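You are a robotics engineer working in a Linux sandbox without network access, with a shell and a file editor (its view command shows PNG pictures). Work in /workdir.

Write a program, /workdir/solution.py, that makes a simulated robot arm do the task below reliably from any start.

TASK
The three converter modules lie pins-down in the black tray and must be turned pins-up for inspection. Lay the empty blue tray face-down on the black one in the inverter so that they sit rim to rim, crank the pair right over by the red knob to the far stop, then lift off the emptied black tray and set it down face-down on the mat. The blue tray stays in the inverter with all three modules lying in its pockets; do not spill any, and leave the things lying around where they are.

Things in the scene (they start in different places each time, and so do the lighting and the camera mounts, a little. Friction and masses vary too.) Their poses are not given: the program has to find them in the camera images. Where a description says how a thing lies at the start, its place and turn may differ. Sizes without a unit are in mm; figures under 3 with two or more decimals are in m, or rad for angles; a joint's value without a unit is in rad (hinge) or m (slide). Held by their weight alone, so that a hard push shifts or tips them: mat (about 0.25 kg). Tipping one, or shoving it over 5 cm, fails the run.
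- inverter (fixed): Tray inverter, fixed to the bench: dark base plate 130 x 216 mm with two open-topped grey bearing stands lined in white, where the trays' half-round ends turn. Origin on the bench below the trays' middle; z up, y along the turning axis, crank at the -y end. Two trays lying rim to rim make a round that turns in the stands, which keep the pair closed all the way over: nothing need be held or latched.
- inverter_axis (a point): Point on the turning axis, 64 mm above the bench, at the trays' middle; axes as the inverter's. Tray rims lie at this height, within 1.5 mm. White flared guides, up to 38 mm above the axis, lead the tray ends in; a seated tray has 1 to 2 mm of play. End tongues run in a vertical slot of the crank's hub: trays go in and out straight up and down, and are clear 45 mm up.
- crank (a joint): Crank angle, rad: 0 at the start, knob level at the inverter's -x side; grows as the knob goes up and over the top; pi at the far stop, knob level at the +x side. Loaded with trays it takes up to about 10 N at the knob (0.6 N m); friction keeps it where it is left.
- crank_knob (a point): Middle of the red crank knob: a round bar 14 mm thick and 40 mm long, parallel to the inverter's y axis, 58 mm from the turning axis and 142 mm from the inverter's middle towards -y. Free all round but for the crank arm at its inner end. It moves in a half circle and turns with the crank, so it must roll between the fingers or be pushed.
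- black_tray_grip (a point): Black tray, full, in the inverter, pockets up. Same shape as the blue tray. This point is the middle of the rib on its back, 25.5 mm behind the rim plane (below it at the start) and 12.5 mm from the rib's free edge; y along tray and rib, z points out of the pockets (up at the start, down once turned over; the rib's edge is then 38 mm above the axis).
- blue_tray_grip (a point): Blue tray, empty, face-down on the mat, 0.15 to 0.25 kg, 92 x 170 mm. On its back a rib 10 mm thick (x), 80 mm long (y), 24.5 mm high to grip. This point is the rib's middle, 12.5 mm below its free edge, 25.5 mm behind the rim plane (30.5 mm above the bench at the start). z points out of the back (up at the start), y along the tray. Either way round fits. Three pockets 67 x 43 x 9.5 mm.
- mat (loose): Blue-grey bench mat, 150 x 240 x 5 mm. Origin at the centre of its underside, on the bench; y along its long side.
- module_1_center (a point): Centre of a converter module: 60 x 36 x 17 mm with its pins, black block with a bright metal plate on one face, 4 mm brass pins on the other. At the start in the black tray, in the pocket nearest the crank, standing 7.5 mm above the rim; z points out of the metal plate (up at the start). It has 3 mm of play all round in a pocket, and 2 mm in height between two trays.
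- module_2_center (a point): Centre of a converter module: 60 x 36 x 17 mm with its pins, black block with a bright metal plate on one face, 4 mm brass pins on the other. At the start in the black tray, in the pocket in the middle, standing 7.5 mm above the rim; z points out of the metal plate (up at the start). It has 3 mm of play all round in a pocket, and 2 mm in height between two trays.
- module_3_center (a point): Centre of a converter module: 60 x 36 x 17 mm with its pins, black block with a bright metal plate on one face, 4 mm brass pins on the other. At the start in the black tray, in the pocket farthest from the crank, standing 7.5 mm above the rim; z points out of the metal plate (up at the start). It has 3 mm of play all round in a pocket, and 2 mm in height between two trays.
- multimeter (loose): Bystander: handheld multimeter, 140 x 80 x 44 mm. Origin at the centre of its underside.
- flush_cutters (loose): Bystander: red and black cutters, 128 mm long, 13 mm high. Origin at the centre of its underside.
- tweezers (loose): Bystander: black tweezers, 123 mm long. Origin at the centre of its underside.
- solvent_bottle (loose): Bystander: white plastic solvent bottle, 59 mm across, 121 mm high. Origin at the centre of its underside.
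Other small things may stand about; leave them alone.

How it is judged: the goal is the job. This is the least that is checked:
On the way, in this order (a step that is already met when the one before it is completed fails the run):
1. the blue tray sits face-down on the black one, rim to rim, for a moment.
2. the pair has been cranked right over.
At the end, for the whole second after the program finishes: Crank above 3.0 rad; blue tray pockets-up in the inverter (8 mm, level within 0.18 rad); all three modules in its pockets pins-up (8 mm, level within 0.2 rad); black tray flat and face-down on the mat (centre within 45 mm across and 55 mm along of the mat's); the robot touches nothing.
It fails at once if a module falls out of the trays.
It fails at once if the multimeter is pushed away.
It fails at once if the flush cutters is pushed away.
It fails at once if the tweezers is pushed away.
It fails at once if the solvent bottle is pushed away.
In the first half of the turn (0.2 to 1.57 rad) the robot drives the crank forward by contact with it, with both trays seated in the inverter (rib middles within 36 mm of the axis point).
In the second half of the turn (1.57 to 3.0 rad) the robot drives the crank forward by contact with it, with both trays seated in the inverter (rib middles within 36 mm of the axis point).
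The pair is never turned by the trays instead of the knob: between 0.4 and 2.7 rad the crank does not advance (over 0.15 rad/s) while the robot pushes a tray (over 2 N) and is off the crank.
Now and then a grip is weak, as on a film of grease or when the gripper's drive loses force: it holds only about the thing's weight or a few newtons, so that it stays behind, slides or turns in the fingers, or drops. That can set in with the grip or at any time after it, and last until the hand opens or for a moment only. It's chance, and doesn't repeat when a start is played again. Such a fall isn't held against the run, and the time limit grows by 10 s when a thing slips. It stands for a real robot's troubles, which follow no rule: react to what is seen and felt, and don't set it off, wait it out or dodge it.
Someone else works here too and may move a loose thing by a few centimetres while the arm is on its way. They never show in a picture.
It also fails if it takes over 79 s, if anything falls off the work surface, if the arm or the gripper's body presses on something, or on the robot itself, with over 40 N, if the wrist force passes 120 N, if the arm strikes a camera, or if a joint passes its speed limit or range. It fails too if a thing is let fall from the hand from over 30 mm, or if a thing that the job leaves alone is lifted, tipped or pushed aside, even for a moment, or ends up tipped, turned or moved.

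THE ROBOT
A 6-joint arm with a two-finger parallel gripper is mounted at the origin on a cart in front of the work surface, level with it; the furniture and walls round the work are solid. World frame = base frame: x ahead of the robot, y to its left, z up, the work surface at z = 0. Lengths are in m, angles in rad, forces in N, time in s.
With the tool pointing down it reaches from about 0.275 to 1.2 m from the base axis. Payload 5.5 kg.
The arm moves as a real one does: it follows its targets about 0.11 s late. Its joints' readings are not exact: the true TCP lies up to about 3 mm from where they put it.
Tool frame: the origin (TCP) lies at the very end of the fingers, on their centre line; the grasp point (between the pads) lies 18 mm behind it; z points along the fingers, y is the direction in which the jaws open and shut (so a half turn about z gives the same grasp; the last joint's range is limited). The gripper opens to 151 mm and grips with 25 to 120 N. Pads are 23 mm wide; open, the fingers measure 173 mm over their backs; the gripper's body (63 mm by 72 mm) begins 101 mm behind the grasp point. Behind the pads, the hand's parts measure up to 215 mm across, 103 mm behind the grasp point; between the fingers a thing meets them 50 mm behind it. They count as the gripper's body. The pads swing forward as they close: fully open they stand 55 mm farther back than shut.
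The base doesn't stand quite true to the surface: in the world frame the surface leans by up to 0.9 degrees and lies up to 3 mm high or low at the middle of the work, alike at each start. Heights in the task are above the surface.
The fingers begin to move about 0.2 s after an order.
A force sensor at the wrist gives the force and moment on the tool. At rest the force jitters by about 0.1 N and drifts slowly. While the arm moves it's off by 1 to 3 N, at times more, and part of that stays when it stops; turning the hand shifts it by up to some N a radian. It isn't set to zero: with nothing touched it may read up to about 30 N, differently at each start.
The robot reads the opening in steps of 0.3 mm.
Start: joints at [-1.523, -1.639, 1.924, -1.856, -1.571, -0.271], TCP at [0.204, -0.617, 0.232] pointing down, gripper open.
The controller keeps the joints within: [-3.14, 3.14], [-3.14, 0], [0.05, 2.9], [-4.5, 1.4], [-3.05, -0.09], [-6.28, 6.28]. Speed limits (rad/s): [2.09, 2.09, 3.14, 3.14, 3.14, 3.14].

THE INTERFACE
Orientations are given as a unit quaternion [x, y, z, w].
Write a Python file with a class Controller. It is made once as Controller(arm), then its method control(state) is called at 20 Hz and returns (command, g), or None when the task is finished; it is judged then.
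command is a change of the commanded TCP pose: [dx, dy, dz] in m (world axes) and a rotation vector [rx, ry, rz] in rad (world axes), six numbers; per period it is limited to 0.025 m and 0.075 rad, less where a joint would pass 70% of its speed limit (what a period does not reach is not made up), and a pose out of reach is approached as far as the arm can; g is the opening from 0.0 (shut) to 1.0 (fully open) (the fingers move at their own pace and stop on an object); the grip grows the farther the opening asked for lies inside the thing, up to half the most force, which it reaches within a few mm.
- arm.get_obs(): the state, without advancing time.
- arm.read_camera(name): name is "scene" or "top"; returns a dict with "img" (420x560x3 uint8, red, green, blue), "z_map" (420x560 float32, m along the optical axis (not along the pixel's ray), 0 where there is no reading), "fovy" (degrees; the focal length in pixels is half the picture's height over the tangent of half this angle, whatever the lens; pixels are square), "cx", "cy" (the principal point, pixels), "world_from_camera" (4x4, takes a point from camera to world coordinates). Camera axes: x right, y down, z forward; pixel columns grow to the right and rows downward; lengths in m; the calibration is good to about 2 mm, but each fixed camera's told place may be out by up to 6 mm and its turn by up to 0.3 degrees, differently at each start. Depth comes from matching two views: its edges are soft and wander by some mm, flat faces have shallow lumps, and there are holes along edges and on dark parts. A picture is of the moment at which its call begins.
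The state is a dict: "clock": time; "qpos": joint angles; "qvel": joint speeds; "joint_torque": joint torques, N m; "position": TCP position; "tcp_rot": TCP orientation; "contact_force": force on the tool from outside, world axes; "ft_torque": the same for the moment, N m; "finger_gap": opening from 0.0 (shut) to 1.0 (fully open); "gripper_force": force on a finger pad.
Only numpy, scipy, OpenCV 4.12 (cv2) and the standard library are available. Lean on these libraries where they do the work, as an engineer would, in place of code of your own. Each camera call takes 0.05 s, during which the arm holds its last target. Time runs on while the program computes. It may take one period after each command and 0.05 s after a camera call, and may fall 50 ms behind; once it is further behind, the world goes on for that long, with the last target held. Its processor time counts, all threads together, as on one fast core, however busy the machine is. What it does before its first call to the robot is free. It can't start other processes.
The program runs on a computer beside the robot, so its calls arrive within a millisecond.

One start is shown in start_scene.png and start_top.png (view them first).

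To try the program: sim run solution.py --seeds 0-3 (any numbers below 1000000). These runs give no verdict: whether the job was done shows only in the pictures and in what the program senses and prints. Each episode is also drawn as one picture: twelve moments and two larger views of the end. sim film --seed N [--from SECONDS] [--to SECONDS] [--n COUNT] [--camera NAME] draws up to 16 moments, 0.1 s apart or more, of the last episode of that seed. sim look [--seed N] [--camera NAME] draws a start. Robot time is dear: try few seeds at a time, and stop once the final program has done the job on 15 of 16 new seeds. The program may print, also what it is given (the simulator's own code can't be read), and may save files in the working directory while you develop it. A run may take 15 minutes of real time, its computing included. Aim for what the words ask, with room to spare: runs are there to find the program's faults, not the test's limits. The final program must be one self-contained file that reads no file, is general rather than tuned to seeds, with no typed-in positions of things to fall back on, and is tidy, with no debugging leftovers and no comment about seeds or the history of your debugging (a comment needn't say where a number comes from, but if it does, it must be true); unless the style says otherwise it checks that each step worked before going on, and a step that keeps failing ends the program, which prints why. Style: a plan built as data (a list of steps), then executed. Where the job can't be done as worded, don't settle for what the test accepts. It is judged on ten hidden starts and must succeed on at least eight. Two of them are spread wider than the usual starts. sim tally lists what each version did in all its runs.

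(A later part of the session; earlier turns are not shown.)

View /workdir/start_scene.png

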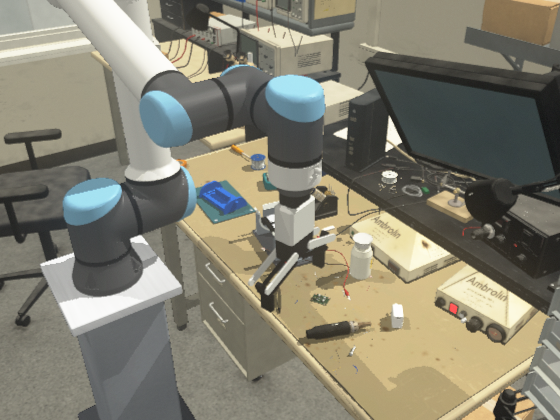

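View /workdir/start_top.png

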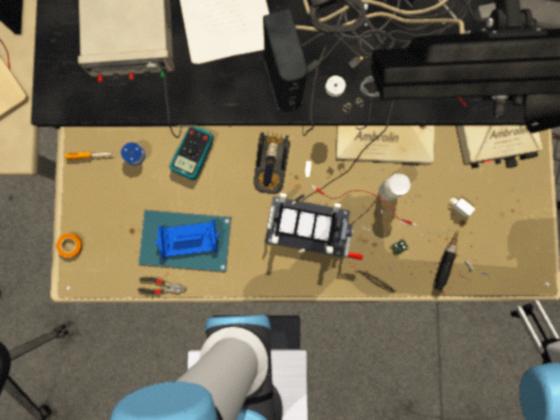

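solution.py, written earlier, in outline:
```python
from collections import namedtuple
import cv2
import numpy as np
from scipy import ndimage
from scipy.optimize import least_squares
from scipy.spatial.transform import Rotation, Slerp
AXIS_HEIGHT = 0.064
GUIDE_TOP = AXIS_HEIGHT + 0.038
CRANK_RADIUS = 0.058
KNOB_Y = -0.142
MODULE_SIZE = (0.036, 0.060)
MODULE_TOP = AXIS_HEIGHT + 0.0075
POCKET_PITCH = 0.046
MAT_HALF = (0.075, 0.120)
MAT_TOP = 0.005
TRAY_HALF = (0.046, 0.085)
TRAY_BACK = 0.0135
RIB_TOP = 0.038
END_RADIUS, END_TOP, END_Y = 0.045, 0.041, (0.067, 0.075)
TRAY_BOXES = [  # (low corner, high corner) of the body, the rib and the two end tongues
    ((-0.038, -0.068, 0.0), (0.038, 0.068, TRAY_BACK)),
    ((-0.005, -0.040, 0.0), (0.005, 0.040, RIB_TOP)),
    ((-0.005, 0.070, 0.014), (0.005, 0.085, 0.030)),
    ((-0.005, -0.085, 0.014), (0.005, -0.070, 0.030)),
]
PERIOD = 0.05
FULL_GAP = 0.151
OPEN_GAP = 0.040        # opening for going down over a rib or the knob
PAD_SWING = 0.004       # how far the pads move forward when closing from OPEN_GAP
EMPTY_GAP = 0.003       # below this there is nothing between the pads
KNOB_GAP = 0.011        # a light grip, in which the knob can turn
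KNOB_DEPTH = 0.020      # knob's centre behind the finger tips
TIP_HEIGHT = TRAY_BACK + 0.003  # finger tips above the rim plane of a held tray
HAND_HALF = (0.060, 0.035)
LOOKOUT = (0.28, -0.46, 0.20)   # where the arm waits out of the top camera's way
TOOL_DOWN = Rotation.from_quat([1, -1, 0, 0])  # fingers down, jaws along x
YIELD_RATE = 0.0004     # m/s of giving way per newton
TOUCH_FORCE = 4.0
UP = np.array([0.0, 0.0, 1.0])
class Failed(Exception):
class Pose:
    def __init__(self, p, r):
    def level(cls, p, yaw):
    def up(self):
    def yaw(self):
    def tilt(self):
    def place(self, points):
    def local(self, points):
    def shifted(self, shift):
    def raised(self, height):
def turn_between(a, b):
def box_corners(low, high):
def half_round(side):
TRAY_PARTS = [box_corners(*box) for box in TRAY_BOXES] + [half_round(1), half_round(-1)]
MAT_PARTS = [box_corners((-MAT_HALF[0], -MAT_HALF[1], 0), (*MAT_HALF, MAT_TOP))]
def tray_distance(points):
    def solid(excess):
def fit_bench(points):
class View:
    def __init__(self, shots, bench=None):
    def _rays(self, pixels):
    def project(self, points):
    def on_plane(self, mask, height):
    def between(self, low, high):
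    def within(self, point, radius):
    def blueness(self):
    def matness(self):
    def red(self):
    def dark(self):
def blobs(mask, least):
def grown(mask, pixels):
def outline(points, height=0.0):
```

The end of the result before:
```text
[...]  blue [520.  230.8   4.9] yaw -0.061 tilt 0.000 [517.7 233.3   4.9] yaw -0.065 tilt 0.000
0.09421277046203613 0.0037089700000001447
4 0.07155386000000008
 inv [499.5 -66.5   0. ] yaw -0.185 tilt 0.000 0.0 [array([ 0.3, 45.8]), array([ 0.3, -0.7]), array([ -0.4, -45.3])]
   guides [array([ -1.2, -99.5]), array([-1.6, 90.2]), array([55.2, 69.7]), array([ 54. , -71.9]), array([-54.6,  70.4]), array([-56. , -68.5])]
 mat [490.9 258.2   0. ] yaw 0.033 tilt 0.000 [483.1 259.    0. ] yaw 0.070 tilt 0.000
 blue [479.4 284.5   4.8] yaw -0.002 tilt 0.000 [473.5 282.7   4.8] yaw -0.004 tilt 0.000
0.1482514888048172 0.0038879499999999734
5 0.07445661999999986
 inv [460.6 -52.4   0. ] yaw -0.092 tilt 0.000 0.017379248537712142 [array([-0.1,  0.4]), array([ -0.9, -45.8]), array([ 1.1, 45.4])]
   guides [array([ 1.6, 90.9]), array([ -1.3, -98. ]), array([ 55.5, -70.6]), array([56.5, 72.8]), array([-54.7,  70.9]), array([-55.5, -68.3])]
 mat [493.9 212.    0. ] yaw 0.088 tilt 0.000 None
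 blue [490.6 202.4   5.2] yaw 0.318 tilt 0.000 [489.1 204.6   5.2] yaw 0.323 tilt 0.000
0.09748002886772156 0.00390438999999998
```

```bash
cd /workdir; cat > tail.txt <<'E'

import pickle as _pk
_C=Controller
class Controller(_C):
    def __init__(s,arm):
        s.log=[];s.pics=[]
        class A:
            def get_obs(_): return arm.get_obs()
            def read_camera(_,n):
                c=arm.read_camera(n);s.pics.append((n,len(s.log),c));return c
        super().__init__(A())
    def control(s,st):
        try: o=super().control(st)
        except Exception:
            import traceback;traceback.print_exc(file=__import__('sys').stdout);o=None
        g=s.commands;names=[]
        while g is not None and hasattr(g,'gi_code'): names.append(g.gi_code.co_name);g=g.gi_yieldfrom
        h=s.job.hand
        s.log.append(('/'.join(names[2:-1]),st['clock'],h.pose.p,h.target.p,h.force,st['ft_torque'],h.gap,h.squeeze,s.job.offset.copy()))
        if o is None or st['clock']>78 and len(s.log)%20==0:
            fn='d/r_%d_%d.pkl'%tuple(abs(s.job.inverter.p[:2])*1000) if s.job.inverter else 'd/r_none.pkl'
            _pk.dump((s.log,s.pics),open(fn,'wb'));print(fn,'offset',s.job.offset.round(4))
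        return o
E
cat > lg.py <<'E'
import pickle,sys,numpy as np,itertools
np.set_printoptions(precision=1,suppress=True,linewidth=200)
log,_=pickle.load(open(sys.argv[1],'rb'))
if len(sys.argv)>2:
    for l in log[::int(sys.argv[4]) if len(sys.argv)>4 else 1]:
        if float(sys.argv[2])<=l[1]<=float(sys.argv[3]): print(l[0],round(l[1],2),l[2]*1e3,(l[3]-l[2])*1e3,'F',l[4],round(l[5][2],2),round(l[6]*1e3,1),round(l[7],1))
else:
  for k,g in itertools.groupby(log,lambda l:'/'.join(l[0].split('/')[:2])):
    g=list(g);F=np.array([l[4] for l in g]);print(f'{k:36s}{g[0][1]:6.2f}',g[-1][2]*1e3,'Fmax',F[np.argmax(np.linalg.norm(F,axis=1))],'gap',round(g[-1][6]*1e3,1),round(g[-1][7]),g[-1][8]*1e3)
E
cat solution.py tail.txt > dbg.py; sim run dbg.py --seeds 0; python3 lg.py d/r_*.pkl
```

```text
seed 0: ran (47.5 s, 0.05 s of it while the program computed)
  peaks (forces smoothed over 0.04 s; joint_speed as a share of its limit): {'wrist_N': 65.29, 'joint_speed': 0.5}
  printed:
      0.3 s  find the inverter and the mat: done
     14.1 s  lay the blue tray on the black one: done
     19.2 s  turn_crank: the crank is jammed
     21.4 s  crank the pair over: the knob is not at the far stop
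     31.3 s  crank the pair over: done
     46.0 s  put the black tray on the mat: done
     46.0 s  inspect the modules: pins-up modules seen in the pockets: [False, False, False]
     46.0 s  giving up: could not inspect the modules
    d/r_506_110.pkl offset [-0.0024 -0.0003  0.0023]
seed 0 drawn, picture: /workdir/pics/film_8_0.png
1 run
survey/tare                           0.25 [ 200.8 -616.2  232.4] Fmax [-0.   0.2 -0.1] gap 151.1 0 [0.  0.  1.3]
approach_tray/go                      0.35 [552.3 282.9  65.3] Fmax [-1.8 -2.9  0.2] gap 40.0 0 [0.  0.  1.3]
look_again_at_tray/travel             3.35 [551.3 283.5  57.1] Fmax [-0.3  0.1 -1. ] gap 40.0 0 [-1.2  0.6  1.3]
grasp_rib/descend                     3.80 [551.5 283.6  16.8] Fmax [-2.7 -0.5  8.5] gap 40.0 4 [-1.2  0.6  1.3]
grasp_rib/move                        5.55 [551.3 283.6  18.3] Fmax [-1.9 -0.3  9.8] gap 40.0 0 [-1.2  0.6  2.3]
grasp_rib/grip                        5.70 [552.1 283.8  24.5] Fmax [-0.3  0.2  8.2] gap 5.6 62 [-1.2  0.6  2.3]
lift/draw_up                          6.25 [551.2 283.5  26.8] Fmax [-0.4  0.2  8.2] gap 8.4 21 [-1.2  0.6  2.3]
sight_tray_in_hand/go                 6.50 [436.5  96.6 150.7] Fmax [ 0.   0.5 -3.3] gap 4.5 60 [-1.2  0.6  2.3]
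lay_tray_in_inverter/go               8.00 [ 503.9 -110.2  140.7] Fmax [ 0.9 -0.2 -3.4] gap 4.5 60 [-2.4 -0.3  2.3]
lay_tray_in_inverter/move             9.90 [ 504.5 -110.5  135.8] Fmax [ 0.6 -0.2 -1.7] gap 4.5 60 [-2.4 -0.3  2.3]
lay_tray_in_inverter/descend         10.20 [ 504.3 -110.5   91.1] Fmax [-16.8  10.   62. ] gap 4.5 61 [-2.4 -0.3  2.3]
let_go/release                       11.70 [ 504.2 -110.4   91.1] Fmax [ 1.4 -0.8  8.4] gap 26.7 0 [-2.4 -0.3  2.3]
let_go/move                          12.10 [ 504.1 -110.3  112.7] Fmax [0.9 0.5 3.9] gap 40.0 0 [-2.4 -0.3  2.3]
stand_back/go                        12.40 [ 280.2 -459.6  199.9] Fmax [-1.9 -3.3  4. ] gap 40.0 0 [-2.4 -0.3  2.3]
grasp_knob/go                        14.10 [ 417.1 -241.    81.4] Fmax [1.3 3.2 5.1] gap 40.0 0 [-2.4 -0.3  2.3]
grasp_knob/descend                   15.95 [ 417.2 -241.2   51.5] Fmax [0.4 0.2 3.1] gap 40.0 0 [-2.4 -0.3  2.3]
grasp_knob/grip                      17.05 [ 416.6 -241.1   46.5] Fmax [-10.1   6.   19.1] gap 12.1 32 [-2.4 -0.3  2.3]
turn_crank                           17.70 [ 434.2 -244.8   91.9] Fmax [-46.   10.6  33.5] gap 11.8 33 [-2.4 -0.3  2.3]
recover/let_go                       19.25 [ 435.6 -245.   115.1] Fmax [-46.9  17.   44.9] gap 40.0 0 [-2.4 -0.3  2.3]
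recover/stand_back                   19.90 [ 280.  -459.8  200.1] Fmax [-2.2 -2.3  0.3] gap 40.0 0 [-2.4 -0.3  2.3]
grasp_knob/go                        21.40 [ 434.6 -244.7  123.5] Fmax [1.5 2.7 1.5] gap 40.0 0 [-2.4 -0.3  2.3]
grasp_knob/descend                   23.05 [ 434.8 -244.9   93.4] Fmax [-0.3  0.1  0.6] gap 40.0 0 [-2.4 -0.3  2.3]
grasp_knob/grip                      24.15 [ 434.3 -244.8   88.3] Fmax [-9.2  4.6 11.5] gap 12.1 32 [-2.4 -0.3  2.3]
turn_crank                           24.75 [ 529.8 -265.5   39.6] Fmax [-28.5  12.   34.3] gap 12.1 43 [-2.4 -0.3  2.3]
let_go/release                       28.80 [ 529.9 -265.6   39.4] Fmax [-13.4  13.3  45.8] gap 26.2 0 [-2.4 -0.3  2.3]
let_go/move                          29.15 [ 529.7 -265.4   60.8] Fmax [-0.3  0.  -2.4] gap 40.0 0 [-2.4 -0.3  2.3]
stand_back/go                        29.45 [ 280.2 -459.8  200.1] Fmax [3.1 2.  0.9] gap 40.0 0 [-2.4 -0.3  2.3]
approach_tray/go                     31.30 [ 504.1 -110.3  124.9] Fmax [1.9 2.3 2.3] gap 40.0 0 [-2.4 -0.3  2.3]
grasp_rib/descend                    33.35 [ 504.8 -110.7   73.8] Fmax [-4.6  2.7 18.1] gap 40.0 9 [-2.4 -0.3  2.3]
grasp_rib/move                       35.50 [ 504.3 -110.4   75.2] Fmax [-3.7  2.1 17.5] gap 40.0 0 [-2.4 -0.3  2.3]
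grasp_rib/grip                       35.65 [ 504.8 -110.7   81.4] Fmax [-1.9  0.8  9.1] gap 5.9 61 [-2.4 -0.3  2.3]
lift/draw_up                         36.20 [ 504.1 -110.3  125.5] Fmax [-1.6  0.6  8.9] gap 5.6 61 [-2.4 -0.3  2.3]
lay_tray_on_mat/go                   37.30 [544.3 275.5  83.7] Fmax [-0.2 -1.  -4.3] gap 5.6 61 [-2.4 -0.3  2.3]
lay_tray_on_mat/travel               39.90 [544.1 275.5  53.9] Fmax [-1.   0.8 -4.5] gap 5.6 61 [-2.4 -0.3  2.3]
lay_tray_on_mat/descend              40.45 [545.3 275.7  24.2] Fmax [-2.9 -0.8 15.6] gap 5.6 62 [-2.4 -0.3  2.3]
let_go/release                       42.30 [545.2 275.7  24.2] Fmax [1.3 0.1 6. ] gap 20.0 0 [-2.4 -0.3  2.3]
let_go/move                          42.65 [545.  275.6  45.8] Fmax [0.1 0.7 2.3] gap 40.0 0 [-2.4 -0.3  2.3]
stand_back/go                        42.95 [ 280.  -459.6  200.2] Fmax [0.8 2.6 3.7] gap 40.0 0 [-2.4 -0.3  2.3]
                                     46.00 [ 280.  -459.9  200. ] Fmax [ 0.  -0.2  1.4] gap 40.0 0 [-2.4 -0.3  2.3]
```

```bash
cd /workdir; f=d/r_506_110.pkl; python3 lg.py $f 5.2 7.2;python3 lg.py $f 10.2 12; python3 lg.py $f 17 19.3; python3 lg.py $f 24.6 29 2
cat > pv.py <<'E'
import pickle,sys,itertools
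from solution import *
def views(fn):
    log,pics=pickle.load(open(fn,'rb'));B={};out=[]
    for (n,i),g in itertools.groupby(pics,lambda p:p[:2]):
        v=View([p[2] for p in g],B.get(n));B.setdefault(n,v.bench);out.append((n,log[min(i,len(log)-1)],v))
    return out
if __name__=='__main__':
    V=views(sys.argv[1]);inv=find_inverter(V[0][2]);T=[]
    for n,l,v in V:
        u=v.project(np.array([.48,.06,.05]));t=cv2.resize(cv2.getRectSubPix(v.rgb,(280,140),tuple(u)),None,fx=2,fy=2,interpolation=cv2.INTER_CUBIC).clip(0,255).astype(np.uint8)
        cv2.putText(t,f'{l[1]:.1f}',(5,20),0,.7,(255,0,0),2);T.append(t)
    while len(T)%3:T.append(T[0]*0)
    cv2.imwrite('a.png',np.vstack([np.hstack(T[i:i+3]) for i in range(0,len(T),3)])[...,::-1])
E
python3 pv.py $f
```

View /workdir/a.png

View /workdir/pics/film_8_0.png

```text
grasp_rib/descend 5.2 [551.4 283.6  19.8] [ 0.   0.  -1.5] F [-0.2 -0.2  0. ] 0.05 40.0 0.0
grasp_rib/descend 5.25 [551.4 283.6  19.3] [ 0.   0.  -1.5] F [-0.2 -0.4  0.3] 0.06 40.0 0.0
grasp_rib/descend 5.3 [551.4 283.6  18.8] [ 0.   0.  -1.5] F [0.2 0.1 0. ] 0.06 40.0 0.0
grasp_rib/descend 5.35 [551.4 283.6  18.3] [ 0.  -0.  -1.5] F [0.1 0.3 0.4] 0.06 40.0 0.0
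grasp_rib/descend 5.4 [551.4 283.6  17.8] [ 0.   0.  -1.5] F [-0.2  0.4 -0.2] 0.05 40.0 0.0
grasp_rib/descend 5.45 [551.4 283.6  17.3] [-0.   0.  -1.5] F [-0.1  0.   0.3] 0.06 40.0 0.0
grasp_rib/descend 5.5 [551.5 283.6  16.8] [-0.1 -0.   1. ] F [-2.7 -0.5  8.5] 0.06 40.0 4.1
grasp_rib/move 5.55 [551.9 283.7  16.8] [-0.4 -0.1  3. ] F [-1.9 -0.3  9.8] 0.06 40.0 4.8
grasp_rib/move 5.6 [551.6 283.6  17.2] [-0.2 -0.   4.7] F [-0.3 -0.1 -0.7] 0.06 40.0 0.0
grasp_rib/move 5.65 [551.3 283.6  18.3] [0.1 0.  5.5] F [-0.4  0.1 -0.1] 0.06 40.0 0.0
grasp_rib/grip 5.7 [551.3 283.6  20. ] [0.1 0.  3.8] F [-0.1 -0.   0. ] 0.06 40.0 0.0
grasp_rib/grip 5.75 [551.4 283.6  21.9] [0. 0. 2.] F [ 0.1 -0.1  0.8] 0.06 40.0 0.0
grasp_rib/grip 5.8 [551.6 283.6  23.1] [-0.1 -0.   0.7] F [0.1 0.2 0.6] 0.06 40.0 0.0
grasp_rib/grip 5.85 [551.6 283.6  23.7] [-0.1 -0.   0.2] F [0.1 0.2 0.2] 0.06 40.0 0.0
grasp_rib/grip 5.9 [551.6 283.6  23.8] [-0.1 -0.   0. ] F [0.  0.1 0.3] 0.06 40.0 0.0
grasp_rib/grip 5.95 [551.5 283.6  23.9] [-0.1 -0.  -0. ] F [ 0.2  0.1 -0.1] 0.06 33.8 0.0
grasp_rib/grip 6.0 [551.4 283.6  23.9] [-0. -0. -0.] F [0.3 0.2 0.1] 0.06 25.6 0.0
grasp_rib/grip 6.05 [551.4 283.6  23.9] [-0. -0. -0.] F [-0.   0.1  0. ] 0.06 17.7 0.0
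grasp_rib/grip 6.1 [551.4 283.6  23.8] [0. 0. 0.] F [-1.1  0.   4.1] 0.02 9.6 3.8
grasp_rib/grip 6.15 [552.1 283.8  24.5] [-0.7 -0.1 -0.6] F [0.1 0.3 6.3] 0.04 5.6 62.0
grasp_rib/grip 6.2 [552.1 283.8  24.5] [-0.7 -0.1 -0.6] F [-0.3  0.2  8.2] 0.04 5.6 62.3
lift/draw_up 6.25 [552.1 283.8  24.5] [-0.7 -0.1  0.4] F [-0.4  0.2  8.2] 0.05 5.6 62.3
lift/draw_up 6.3 [552.1 283.8  24.5] [-0.7 -0.1  1.9] F [1.2 0.5 3.2] 0.04 5.6 61.6
lift/draw_up 6.35 [551.7 283.7  24.6] [-0.3 -0.1  4. ] F [ 0.1  0.1 -1.3] 0.06 6.5 53.2
lift/draw_up 6.4 [551.3 283.6  25.3] [0.1 0.  6.7] F [-0.1 -0.  -2.1] 0.06 8.4 22.0
lift/draw_up 6.45 [551.2 283.5  26.8] [0.2 0.1 9.2] F [ 0.   0.3 -2.1] 0.06 8.4 21.1
sight_tray_in_hand/go/travel/move 6.5 [551.1 283.5  29.2] [0.3 0.1 8.6] F [-0.4  0.  -2. ] 0.06 8.4 19.6
sight_tray_in_hand/go/travel/move 6.55 [551.2 283.5  32.3] [0.2 0.1 9.1] F [-0.8 -0.4 -1. ] 0.06 8.4 17.9
sight_tray_in_hand/go/travel/move 6.6 [551.3 283.6  35.3] [ 0.1  0.  11.7] F [-0.2 -0.2 -2. ] 0.06 4.5 60.3
sight_tray_in_hand/go/travel/move 6.65 [551.2 283.6  38.4] [ 0.2  0.1 15.9] F [ 0.4 -0.  -3. ] 0.07 4.5 60.3
sight_tray_in_hand/go/travel/move 6.7 [551.  283.5  42.4] [ 0.4  0.1 21. ] F [ 0.9  0.1 -2.8] 0.06 4.5 60.3
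sight_tray_in_hand/go/travel/move 6.75 [550.9 283.5  48.1] [-0.6 -1.7 25.4] F [ 0.  -0.1 -3.2] 0.07 4.5 60.3
sight_tray_in_hand/go/travel/move 6.8 [550.9 283.4  55.5] [-2.9 -5.4 26.7] F [ 0.   0.5 -3.3] 0.05 4.5 60.3
sight_tray_in_hand/go/travel/move 6.85 [550.5 282.6  64.2] [ -6.2 -10.6  25.5] F [ 1.6  1.2 -1.2] 0.06 4.5 60.3
sight_tray_in_hand/go/travel/move 6.9 [549.4 280.4  73.4] [-10.  -16.3  22.8] F [0.5 1.6 0.2] 0.06 4.5 60.3
sight_tray_in_hand/go/travel/move 6.95 [547.1 276.3  82. ] [-13.8 -22.2  19.4] F [ 0.8  1.8 -0.3] 0.08 4.5 60.3
sight_tray_in_hand/go/travel/move 7.0 [543.5 270.2  89.5] [-17.7 -28.3  15.9] F [ 1.1  2.1 -0.4] 0.06 4.5 60.3
sight_tray_in_hand/go/travel/move 7.05 [538.5 262.1  95.8] [-20.2 -32.5  13.4] F [ 1.   1.3 -0.2] 0.05 4.5 60.3
sight_tray_in_hand/go/travel/move 7.1 [532.4 251.9 101.1] [-21.7 -34.7  12. ] F [ 1.3  1.6 -0.2] 0.06 4.5 60.3
sight_tray_in_hand/go/travel/move 7.15 [525.3 240.5 105.5] [-22.3 -35.6  11.4] F [ 1.1  1.4 -0.1] 0.06 4.5 60.3
sight_tray_in_hand/go/travel/move 7.2 [517.9 228.5 109.5] [-22.4 -35.9  11.3] F [-0.2  0.3 -1.3] 0.06 4.5 60.3
lay_tray_in_inverter/descend/tare 10.2 [ 504.4 -110.5  131.2] [-0.1  0.1 -6.4] F [ 0.5  0.  -2.9] 0.06 4.5 60.3
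lay_tray_in_inverter/descend/tare 10.25 [ 504.1 -110.3  127.6] [ 0.2 -0.1 -2.8] F [-0.  -0.  -3.2] 0.06 4.5 60.3
lay_tray_in_inverter/descend 10.3 [ 503.9 -110.2  125.6] [ 0.4 -0.2 -2.5] F [ 0.4 -0.2  0.3] 0.07 4.5 60.3
lay_tray_in_inverter/descend 10.35 [ 503.9 -110.2  124.8] [ 0.3 -0.2 -3.5] F [ 0.3 -0.3  1.2] 0.07 4.5 60.4
lay_tray_in_inverter/descend 10.4 [ 504.1 -110.3  124. ] [ 0.2 -0.1 -4.4] F [0.3 0.2 1.7] 0.06 4.5 60.4
lay_tray_in_inverter/descend 10.45 [ 504.2 -110.4  122.6] [ 0.1 -0.1 -4.8] F [0.3 0.3 1.1] 0.07 4.5 60.4
lay_tray_in_inverter/descend 10.5 [ 504.2 -110.4  121. ] [ 0.1 -0.1 -4.9] F [ 0.4 -0.1  1.6] 0.06 4.5 60.4
lay_tray_in_inverter/descend 10.55 [ 504.2 -110.4  119.3] [ 0.1 -0.1 -5. ] F [ 0.5 -0.1  1.5] 0.07 4.5 60.4
lay_tray_in_inverter/descend 10.6 [ 504.2 -110.3  117.5] [ 0.1 -0.1 -5. ] F [ 0.7 -0.2  1.4] 0.08 4.5 60.4
lay_tray_in_inverter/descend 10.65 [ 504.2 -110.3  115.8] [ 0.1 -0.1 -5. ] F [ 0.7 -0.3  1.5] 0.07 4.5 60.4
lay_tray_in_inverter/descend 10.7 [ 504.2 -110.3  114. ] [ 0.1 -0.1 -5. ] F [ 0.8 -0.2  1.6] 0.06 4.5 60.4
lay_tray_in_inverter/descend 10.75 [ 504.2 -110.3  112.3] [ 0.1 -0.1 -5. ] F [ 0.1 -0.3  1.5] 0.07 4.5 60.3
lay_tray_in_inverter/descend 10.8 [ 504.2 -110.3  110.5] [ 0.1 -0.1 -5. ] F [ 0.  -0.4  1.2] 0.06 4.5 60.4
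lay_tray_in_inverter/descend 10.85 [ 504.2 -110.3  108.8] [ 0.1 -0.1 -5. ] F [ 0.1 -0.2  1. ] 0.07 4.5 60.4
lay_tray_in_inverter/descend 10.9 [ 504.1 -110.3  107. ] [ 0.1 -0.1 -5. ] F [ 0.7 -0.2  1.1] 0.06 4.5 60.4
lay_tray_in_inverter/descend 10.95 [ 504.2 -110.3  105.3] [ 0.1 -0.1 -5. ] F [ 0.7 -0.2  1. ] 0.07 4.5 60.4
lay_tray_in_inverter/descend 11.0 [ 504.2 -110.3  103.5] [ 0.1 -0.1 -5. ] F [ 0.6 -0.1  0.8] 0.06 4.5 60.4
lay_tray_in_inverter/descend 11.05 [ 504.2 -110.3  101.8] [ 0.1 -0.1 -5. ] F [0.8 0.  1.2] 0.07 4.5 60.4
lay_tray_in_inverter/descend 11.1 [ 504.2 -110.3  100. ] [ 0.1 -0.1 -5. ] F [ 0.3 -0.6  1. ] 0.07 4.5 60.4
lay_tray_in_inverter/descend 11.15 [ 504.1 -110.3   98.3] [ 0.1 -0.1 -5. ] F [ 0.  -0.   0.9] 0.06 4.5 60.4
lay_tray_in_inverter/descend 11.2 [ 504.1 -110.3   96.5] [ 0.1 -0.1 -5. ] F [0.  0.3 0.9] 0.06 4.5 60.4
lay_tray_in_inverter/descend 11.25 [ 504.1 -110.3   94.8] [ 0.1 -0.1 -5. ] F [0.3 0.1 1.3] 0.07 4.5 60.4
lay_tray_in_inverter/descend 11.3 [ 504.2 -110.3   93. ] [ 0.1 -0.1 -5. ] F [ 0.1 -0.3  1.4] 0.06 4.5 60.4
lay_tray_in_inverter/descend 11.35 [ 504.1 -110.3   91.3] [ 0.1 -0.1 -5. ] F [-0.1  0.5  2.2] 0.06 4.5 60.5
lay_tray_in_inverter/descend 11.4 [ 505.  -110.8   90.6] [-0.9  0.6 -0.3] F [-8.7  5.7 45.1] 0.04 4.5 64.7
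lay_tray_in_inverter/descend 11.45 [ 505.9 -111.4   90.5] [-2.3  1.4  0.1] F [-16.8  10.   62. ] -0.13 4.5 68.8
lay_tray_in_inverter/descend 11.5 [ 505.7 -111.3   90.9] [-2.1  1.3 -0.2] F [-0.4 -0.  18. ] -0.1 4.5 62.0
lay_tray_in_inverter/descend 11.55 [ 505.1 -110.9   91.1] [-1.5  0.9 -0.5] F [ 1.9 -0.8  8.5] 0.06 4.5 61.0
lay_tray_in_inverter/descend 11.6 [ 504.5 -110.6   91.1] [-0.9  0.6 -0.6] F [ 1.3 -0.7  7.4] 0.07 4.5 60.9
lay_tray_in_inverter/descend 11.65 [ 504.3 -110.5   91.1] [-0.7  0.4 -0.7] F [ 1.6 -0.7  7.8] 0.08 4.5 60.9
let_go/release 11.7 [ 504.2 -110.4   91.1] [0. 0. 0.] F [ 1.8 -1.   8.1] 0.08 4.5 61.0
let_go/release 11.75 [ 504.3 -110.4   91.1] [-0.  0. -0.] F [ 1.4 -0.8  8.4] 0.07 4.5 61.0
let_go/release 11.8 [ 504.3 -110.5   91.2] [-0.1  0.1 -0.1] F [ 1.4 -0.3  4.7] 0.07 4.5 60.7
let_go/release 11.85 [ 504.4 -110.5   91.2] [-0.1  0.1 -0.1] F [ 1.  -0.3  3.7] 0.07 4.5 60.6
let_go/release 11.9 [ 504.4 -110.5   91.2] [-0.1  0.1 -0.1] F [ 1.2 -0.2  3.5] 0.08 4.5 60.6
let_go/release 11.95 [ 504.2 -110.4   91.1] [ 0. -0.  0.] F [0.5 0.  2.3] 0.07 10.7 0.0
let_go/release 12.0 [ 504.2 -110.4   91.1] [ 0. -0.  0.] F [ 0.5 -0.   3. ] 0.07 18.9 0.0
grasp_knob/descend 17.0 [ 417.2 -241.2   51.5] [-0.   0.  -5.1] F [ 0.1 -0.4  0.1] 0.06 40.0 0.0
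grasp_knob/grip 17.05 [ 417.2 -241.2   49.7] [-0.   0.  -3.4] F [ 0.3 -0.4  0.3] 0.07 40.0 0.0
grasp_knob/grip 17.1 [ 417.2 -241.2   48. ] [ 0.  -0.  -1.7] F [ 0.5 -0.1 -0.3] 0.07 40.0 0.0
grasp_knob/grip 17.15 [ 417.2 -241.1   46.9] [ 0.1 -0.1 -0.6] F [-0.2 -0.1 -0.4] 0.06 40.0 0.0
grasp_knob/grip 17.2 [ 417.2 -241.1   46.5] [ 0.1 -0.1 -0.2] F [ 0.2 -0.3 -0.3] 0.06 40.0 0.0
grasp_knob/grip 17.25 [ 417.2 -241.1   46.3] [ 0.1 -0.1 -0. ] F [-0.2 -0.1 -0.1] 0.07 40.0 0.0
grasp_knob/grip 17.3 [ 417.2 -241.2   46.3] [ 0. -0.  0.] F [-0.  -0.4 -0.2] 0.06 33.8 0.0
grasp_knob/grip 17.35 [ 417.2 -241.2   46.3] [ 0. -0.  0.] F [ 0.2 -0.3 -0.3] 0.07 25.6 0.0
grasp_knob/grip 17.4 [ 417.2 -241.2   46.3] [ 0. -0.  0.] F [-0.1 -0.3 -0.1] 0.07 17.7 0.0
grasp_knob/grip 17.45 [ 416.8 -241.2   46.2] [0.2 0.1 0.1] F [-10.1   6.   19.1] -0.03 12.1 30.2
grasp_knob/grip 17.5 [ 416.9 -241.2   46.4] [-0.1  0.2 -0.1] F [-9.6  4.5 13.1] -0.02 12.1 32.5
grasp_knob/grip 17.55 [ 416.8 -241.1   46.4] [-0.2  0.3 -0.1] F [-7.5  3.4 10.5] -0.02 12.1 32.3
grasp_knob/grip 17.6 [ 416.7 -241.1   46.4] [-0.3  0.3 -0.1] F [-5.2  1.7  7.4] -0.02 12.1 32.1
grasp_knob/grip 17.65 [ 416.6 -241.1   46.5] [-0.3  0.3 -0.2] F [-2.9  0.4  4.8] -0.02 12.1 31.9
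turn_crank 17.7 [ 416.6 -241.    46.5] [-0.2  0.2  0.4] F [-1.3 -0.3  3.2] -0.03 11.8 31.7
turn_crank 17.75 [ 416.6 -241.    46.5] [-0.2  0.2  1. ] F [-0.1 -1.1  1. ] -0.01 11.8 31.5
turn_crank 17.8 [ 416.5 -241.    46.7] [-0.1  0.2  1.6] F [ 1.4 -2.5 -2.1] -0.01 11.8 31.3
turn_crank 17.85 [ 416.5 -241.    47.1] [-0.   0.1  2. ] F [ 1.4 -2.4 -3.4] -0.0 11.8 31.2
turn_crank 17.9 [ 416.4 -240.9   47.7] [0.1 0.1 2.3] F [ 1.7 -2.9 -4.3] -0.01 11.8 31.1
turn_crank 17.95 [ 416.4 -240.9   48.4] [0.2 0.1 2.7] F [ 1.9 -3.2 -5.3] -0.0 11.8 30.9
turn_crank 18.0 [ 416.4 -240.9   49.1] [0.3 0.  3.1] F [ 2.2 -3.9 -7. ] -0.0 11.8 30.8
turn_crank 18.05 [ 416.4 -240.8   50. ] [ 0.5 -0.1  3.6] F [ 2.9 -5.1 -9.3] 0.01 11.8 30.5
turn_crank 18.1 [ 416.5 -240.8   51. ] [ 0.6 -0.1  4.1] F [ 2.8 -5.2 -9.7] 0.01 11.8 30.5
turn_crank 18.15 [ 416.5 -240.9   52.1] [ 0.8 -0.2  4.5] F [ 2.7 -5.2 -9.9] 0.02 11.8 30.4
turn_crank 18.2 [ 416.7 -240.9   53.4] [ 1.1 -0.2  5.1] F [  2.   -5.6 -10.2] 0.03 11.8 30.3
turn_crank 18.25 [ 416.9 -240.9   54.9] [ 1.4 -0.3  5.7] F [  1.4  -5.5 -10. ] 0.04 11.8 30.2
turn_crank 18.3 [ 417.1 -241.    56.5] [ 1.8 -0.4  6.4] F [ 1.4 -5.5 -9.6] 0.04 11.8 30.1
turn_crank 18.35 [ 417.4 -241.    58.4] [ 2.2 -0.5  6.9] F [-0.  -5.2 -9.1] 0.05 11.8 30.0
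turn_crank 18.4 [ 417.8 -241.1   60.4] [ 2.6 -0.6  7.2] F [-1.1 -4.9 -9.2] 0.07 11.8 29.8
turn_crank 18.45 [ 418.4 -241.2   62.5] [ 3.  -0.7  7.3] F [-3.3 -5.1 -9. ] 0.07 11.8 29.7
turn_crank 18.5 [ 419.  -241.3   64.8] [ 3.4 -0.7  7.3] F [-5.  -5.  -8.5] 0.08 11.8 29.6
turn_crank 18.55 [ 419.7 -241.5   67. ] [ 3.9 -0.8  7.3] F [-7.2 -4.3 -7.2] 0.09 11.8 29.6
turn_crank 18.6 [ 420.4 -241.6   69.2] [ 4.3 -0.9  7.2] F [-9.7 -3.8 -6.5] 0.1 11.8 29.5
turn_crank 18.65 [ 421.3 -241.8   71.3] [ 4.7 -1.   7.1] F [-12.1  -3.2  -5.3] 0.11 11.8 29.5
turn_crank 18.7 [ 422.2 -242.    73.4] [ 5.1 -1.1  7. ] F [-14.8  -3.   -2.9] 0.12 11.8 29.6
turn_crank 18.75 [ 423.1 -242.2   75.5] [ 5.5 -1.2  6.9] F [-18.4  -2.1  -0.2] 0.13 11.8 29.8
turn_crank 18.8 [ 424.2 -242.5   77.5] [ 5.8 -1.2  6.8] F [-21.7  -0.6   2.2] 0.13 11.8 29.9
turn_crank 18.85 [ 425.3 -242.7   79.5] [ 6.1 -1.3  6.7] F [-24.8   0.2   4.9] 0.12 11.8 30.1
turn_crank 18.9 [ 426.4 -243.    81.4] [ 6.3 -1.3  6.5] F [-27.4   1.2   7.9] 0.13 11.8 30.4
turn_crank 18.95 [ 427.6 -243.2   83.3] [ 6.6 -1.4  6.3] F [-30.4   2.6  10.7] 0.13 11.8 30.6
turn_crank 19.0 [ 428.8 -243.5   85.1] [ 6.8 -1.4  6.1] F [-33.8   3.1  14.6] 0.12 11.8 30.9
turn_crank 19.05 [ 430.1 -243.8   86.9] [ 7.1 -1.4  5.8] F [-36.4   4.9  18.7] 0.1 11.8 31.3
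turn_crank 19.1 [ 431.4 -244.1   88.6] [ 7.3 -1.4  5.5] F [-39.6   6.9  23.3] 0.1 11.8 31.8
turn_crank 19.15 [ 432.8 -244.4   90.3] [ 7.5 -1.4  5.2] F [-42.8   8.3  27.8] 0.08 11.8 32.3
turn_crank 19.2 [ 434.2 -244.8   91.9] [ 7.6 -1.4  4.9] F [-46.   10.6  33.5] 0.06 11.8 32.9
recover/let_go/release 19.25 [ 435.7 -245.1   93.5] [0. 0. 0.] F [-49.2  13.   39.5] 0.04 11.8 33.6
recover/let_go/release 19.3 [ 437.  -245.5   94.8] [-1.2  0.4 -1.4] F [-46.9  17.   44.9] -0.04 11.8 34.0
grasp_knob/grip 24.6 [ 434.4 -244.9   88.3] [-0.1  0.2 -0. ] F [-7.   3.6  8.5] -0.01 12.1 32.2
grasp_knob/grip 24.7 [ 434.3 -244.8   88.3] [-0.2  0.2 -0.1] F [-3.8  1.4  4.5] -0.01 12.1 31.9
turn_crank 24.8 [ 434.3 -244.8   88.4] [ 0.8 -0.   0.7] F [-1.3 -0.   1.4] -0.01 11.8 31.6
turn_crank 24.9 [ 434.5 -244.8   88.7] [ 1.6 -0.3  1.5] F [-2.  -1.4 -2. ] -0.0 11.8 31.4
turn_crank 25.0 [ 435.2 -244.9   89.4] [ 2.4 -0.5  2. ] F [-4.1 -1.8 -3.1] 0.02 11.8 31.3
turn_crank 25.1 [ 436.2 -245.    90.2] [ 3.4 -0.7  2.7] F [-7.3 -2.7 -5.3] 0.04 11.8 31.1
turn_crank 25.2 [ 437.6 -245.3   91.5] [ 4.6 -1.   3.2] F [-11.1  -1.5  -1. ] 0.06 11.8 31.5
turn_crank 25.3 [ 439.6 -245.8   93.2] [ 5.7 -1.2  3.6] F [-16.5   1.3   6.1] 0.07 11.8 32.2
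turn_crank 25.4 [ 442.4 -246.4   95.3] [ 6.9 -1.4  3.7] F [-22.1   5.2  16. ] 0.04 11.8 33.3
turn_crank 25.5 [ 445.9 -247.3   97.8] [ 7.4 -1.4  3.1] F [-26.9  10.   28. ] -0.01 12.1 34.6
turn_crank 25.6 [ 450.3 -248.3  100.3] [ 7.3 -1.3  2.1] F [-19.8   7.7  22.6] 0.01 11.8 33.8
turn_crank 25.7 [ 454.7 -249.2  101.8] [ 7.5 -1.4  1.7] F [-15.3   3.8  13.3] 0.03 11.8 32.9
turn_crank 25.8 [ 459.3 -250.2  103. ] [ 7.6 -1.4  1.1] F [-13.4   2.6  11. ] 0.03 11.8 32.9
turn_crank 25.9 [ 464.  -251.3  103.9] [ 7.7 -1.3  0.4] F [-13.4   3.8  14.8] 0.02 11.8 33.2
turn_crank 26.0 [ 468.8 -252.3  104.3] [ 7.7 -1.3 -0.2] F [-12.2   1.6  12. ] 0.03 11.8 33.3
turn_crank 26.1 [ 473.7 -253.3  104.3] [ 7.7 -1.3 -0.8] F [-10.6   0.5  10.9] 0.04 11.8 33.3
turn_crank 26.2 [ 478.5 -254.4  103.9] [ 7.6 -1.3 -1.4] F [-10.3   0.1   8.8] 0.02 11.8 33.4
turn_crank 26.3 [ 483.4 -255.4  103.2] [ 7.3 -1.2 -2.1] F [-8.5  1.3  7.1] 0.02 11.8 33.0
turn_crank 26.4 [ 488.2 -256.5  102. ] [ 7.1 -1.1 -2.7] F [-7.6  0.7  7.4] 0.02 11.8 33.0
turn_crank 26.5 [ 492.6 -257.4  100.2] [ 7.  -1.1 -3.1] F [-8.1  1.1 11.4] 0.01 11.8 34.0
turn_crank 26.6 [ 497.  -258.3   98.2] [ 6.6 -1.1 -3.7] F [-9.1 -0.   7.3] 0.02 11.8 33.6
turn_crank 26.7 [ 501.3 -259.3   95.9] [ 6.2 -0.9 -4.3] F [-7.   1.1 10. ] 0.01 11.8 34.1
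turn_crank 26.8 [ 505.3 -260.1   93.1] [ 5.9 -0.9 -4.8] F [-8.4 -0.3  7.3] 0.02 11.8 34.0
turn_crank 26.9 [ 508.9 -260.9   90. ] [ 5.6 -0.8 -5.1] F [-9.1 -0.7  6.1] 0.02 11.8 34.4
turn_crank 27.0 [ 512.3 -261.6   86.5] [ 5.3 -0.8 -5.5] F [-9.8 -0.9  6.6] 0.02 11.8 34.9
turn_crank 27.1 [ 515.8 -262.4   83. ] [ 4.5 -0.6 -6.1] F [-5.7  0.3  9.5] 0.02 11.8 35.0
turn_crank 27.2 [ 518.7 -263.    79.1] [ 4.  -0.4 -6.4] F [-7.4 -0.4  8. ] 0.01 11.8 35.1
turn_crank 27.3 [ 521.2 -263.5   74.9] [ 3.5 -0.3 -6.7] F [-6.9 -0.5  7.4] 0.0 11.8 35.7
turn_crank 27.4 [ 523.4 -264.    70.5] [ 2.9 -0.2 -7. ] F [-6.9 -0.3  8.4] 0.01 11.8 36.3
turn_crank 27.5 [ 525.3 -264.4   65.9] [ 2.3 -0.1 -7.2] F [-6.4  0.3  9.3] 0.0 11.8 36.9
turn_crank 27.6 [ 526.8 -264.7   61.3] [ 1.5  0.1 -6.8] F [-5.4 -0.1  9. ] -0.01 11.8 37.5
turn_crank 27.7 [ 527.9 -265.    56.9] [ 0.7  0.3 -5.7] F [-3.8 -0.4  8.7] -0.01 11.8 38.1
turn_crank 27.8 [ 528.6 -265.1   53.3] [ 0.2  0.4 -4.6] F [-2.4 -0.1  9.1] -0.01 11.8 38.6
turn_crank 27.9 [ 529.  -265.2   50.5] [-0.2  0.5 -3.7] F [-1.  -0.6  8.9] -0.02 11.8 38.9
turn_crank 28.0 [ 529.2 -265.3   48.4] [-0.4  0.6 -2.7] F [-0.1 -0.3  9.2] -0.02 11.8 39.2
turn_crank 28.1 [ 529.4 -265.3   47. ] [-0.5  0.6 -2.5] F [ 0.5 -0.1  9.7] -0.02 11.8 39.4
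turn_crank 28.2 [ 529.5 -265.4   45.8] [-0.6  0.6 -2.5] F [0.6 0.  9.3] -0.03 11.8 39.6
turn_crank 28.3 [ 529.5 -265.4   44.7] [-0.7  0.7 -2.6] F [1.2 0.2 9.6] -0.04 11.8 39.7
turn_crank 28.4 [ 529.6 -265.4   43.5] [-0.7  0.7 -2.6] F [ 1.7 -0.1  9.6] -0.03 11.8 39.9
turn_crank 28.5 [ 529.6 -265.4   42.3] [-0.7  0.7 -2.6] F [ 1.7 -0.4  9.5] -0.03 11.8 40.1
turn_crank 28.6 [ 529.6 -265.4   41.1] [-0.7  0.7 -2.6] F [ 2.2 -0.1  9.2] -0.03 12.1 40.2
turn_crank 28.7 [ 529.7 -265.4   39.9] [-0.7  0.7 -2.6] F [ 1.9 -0.   9.7] -0.03 12.1 40.4
let_go/release 28.8 [ 529.9 -265.5   39.3] [0. 0. 0.] F [-9.7 10.4 39.5] -0.07 12.1 45.3
let_go/release 28.9 [ 530.  -265.6   39.5] [-0.1  0.  -0.3] F [-10.6   9.7  26.5] -0.06 12.1 43.3
let_go/release 29.0 [ 529.9 -265.6   39.7] [-0.1  0.  -0.4] F [-6.5  6.4 15.8] -0.04 12.1 41.6
```

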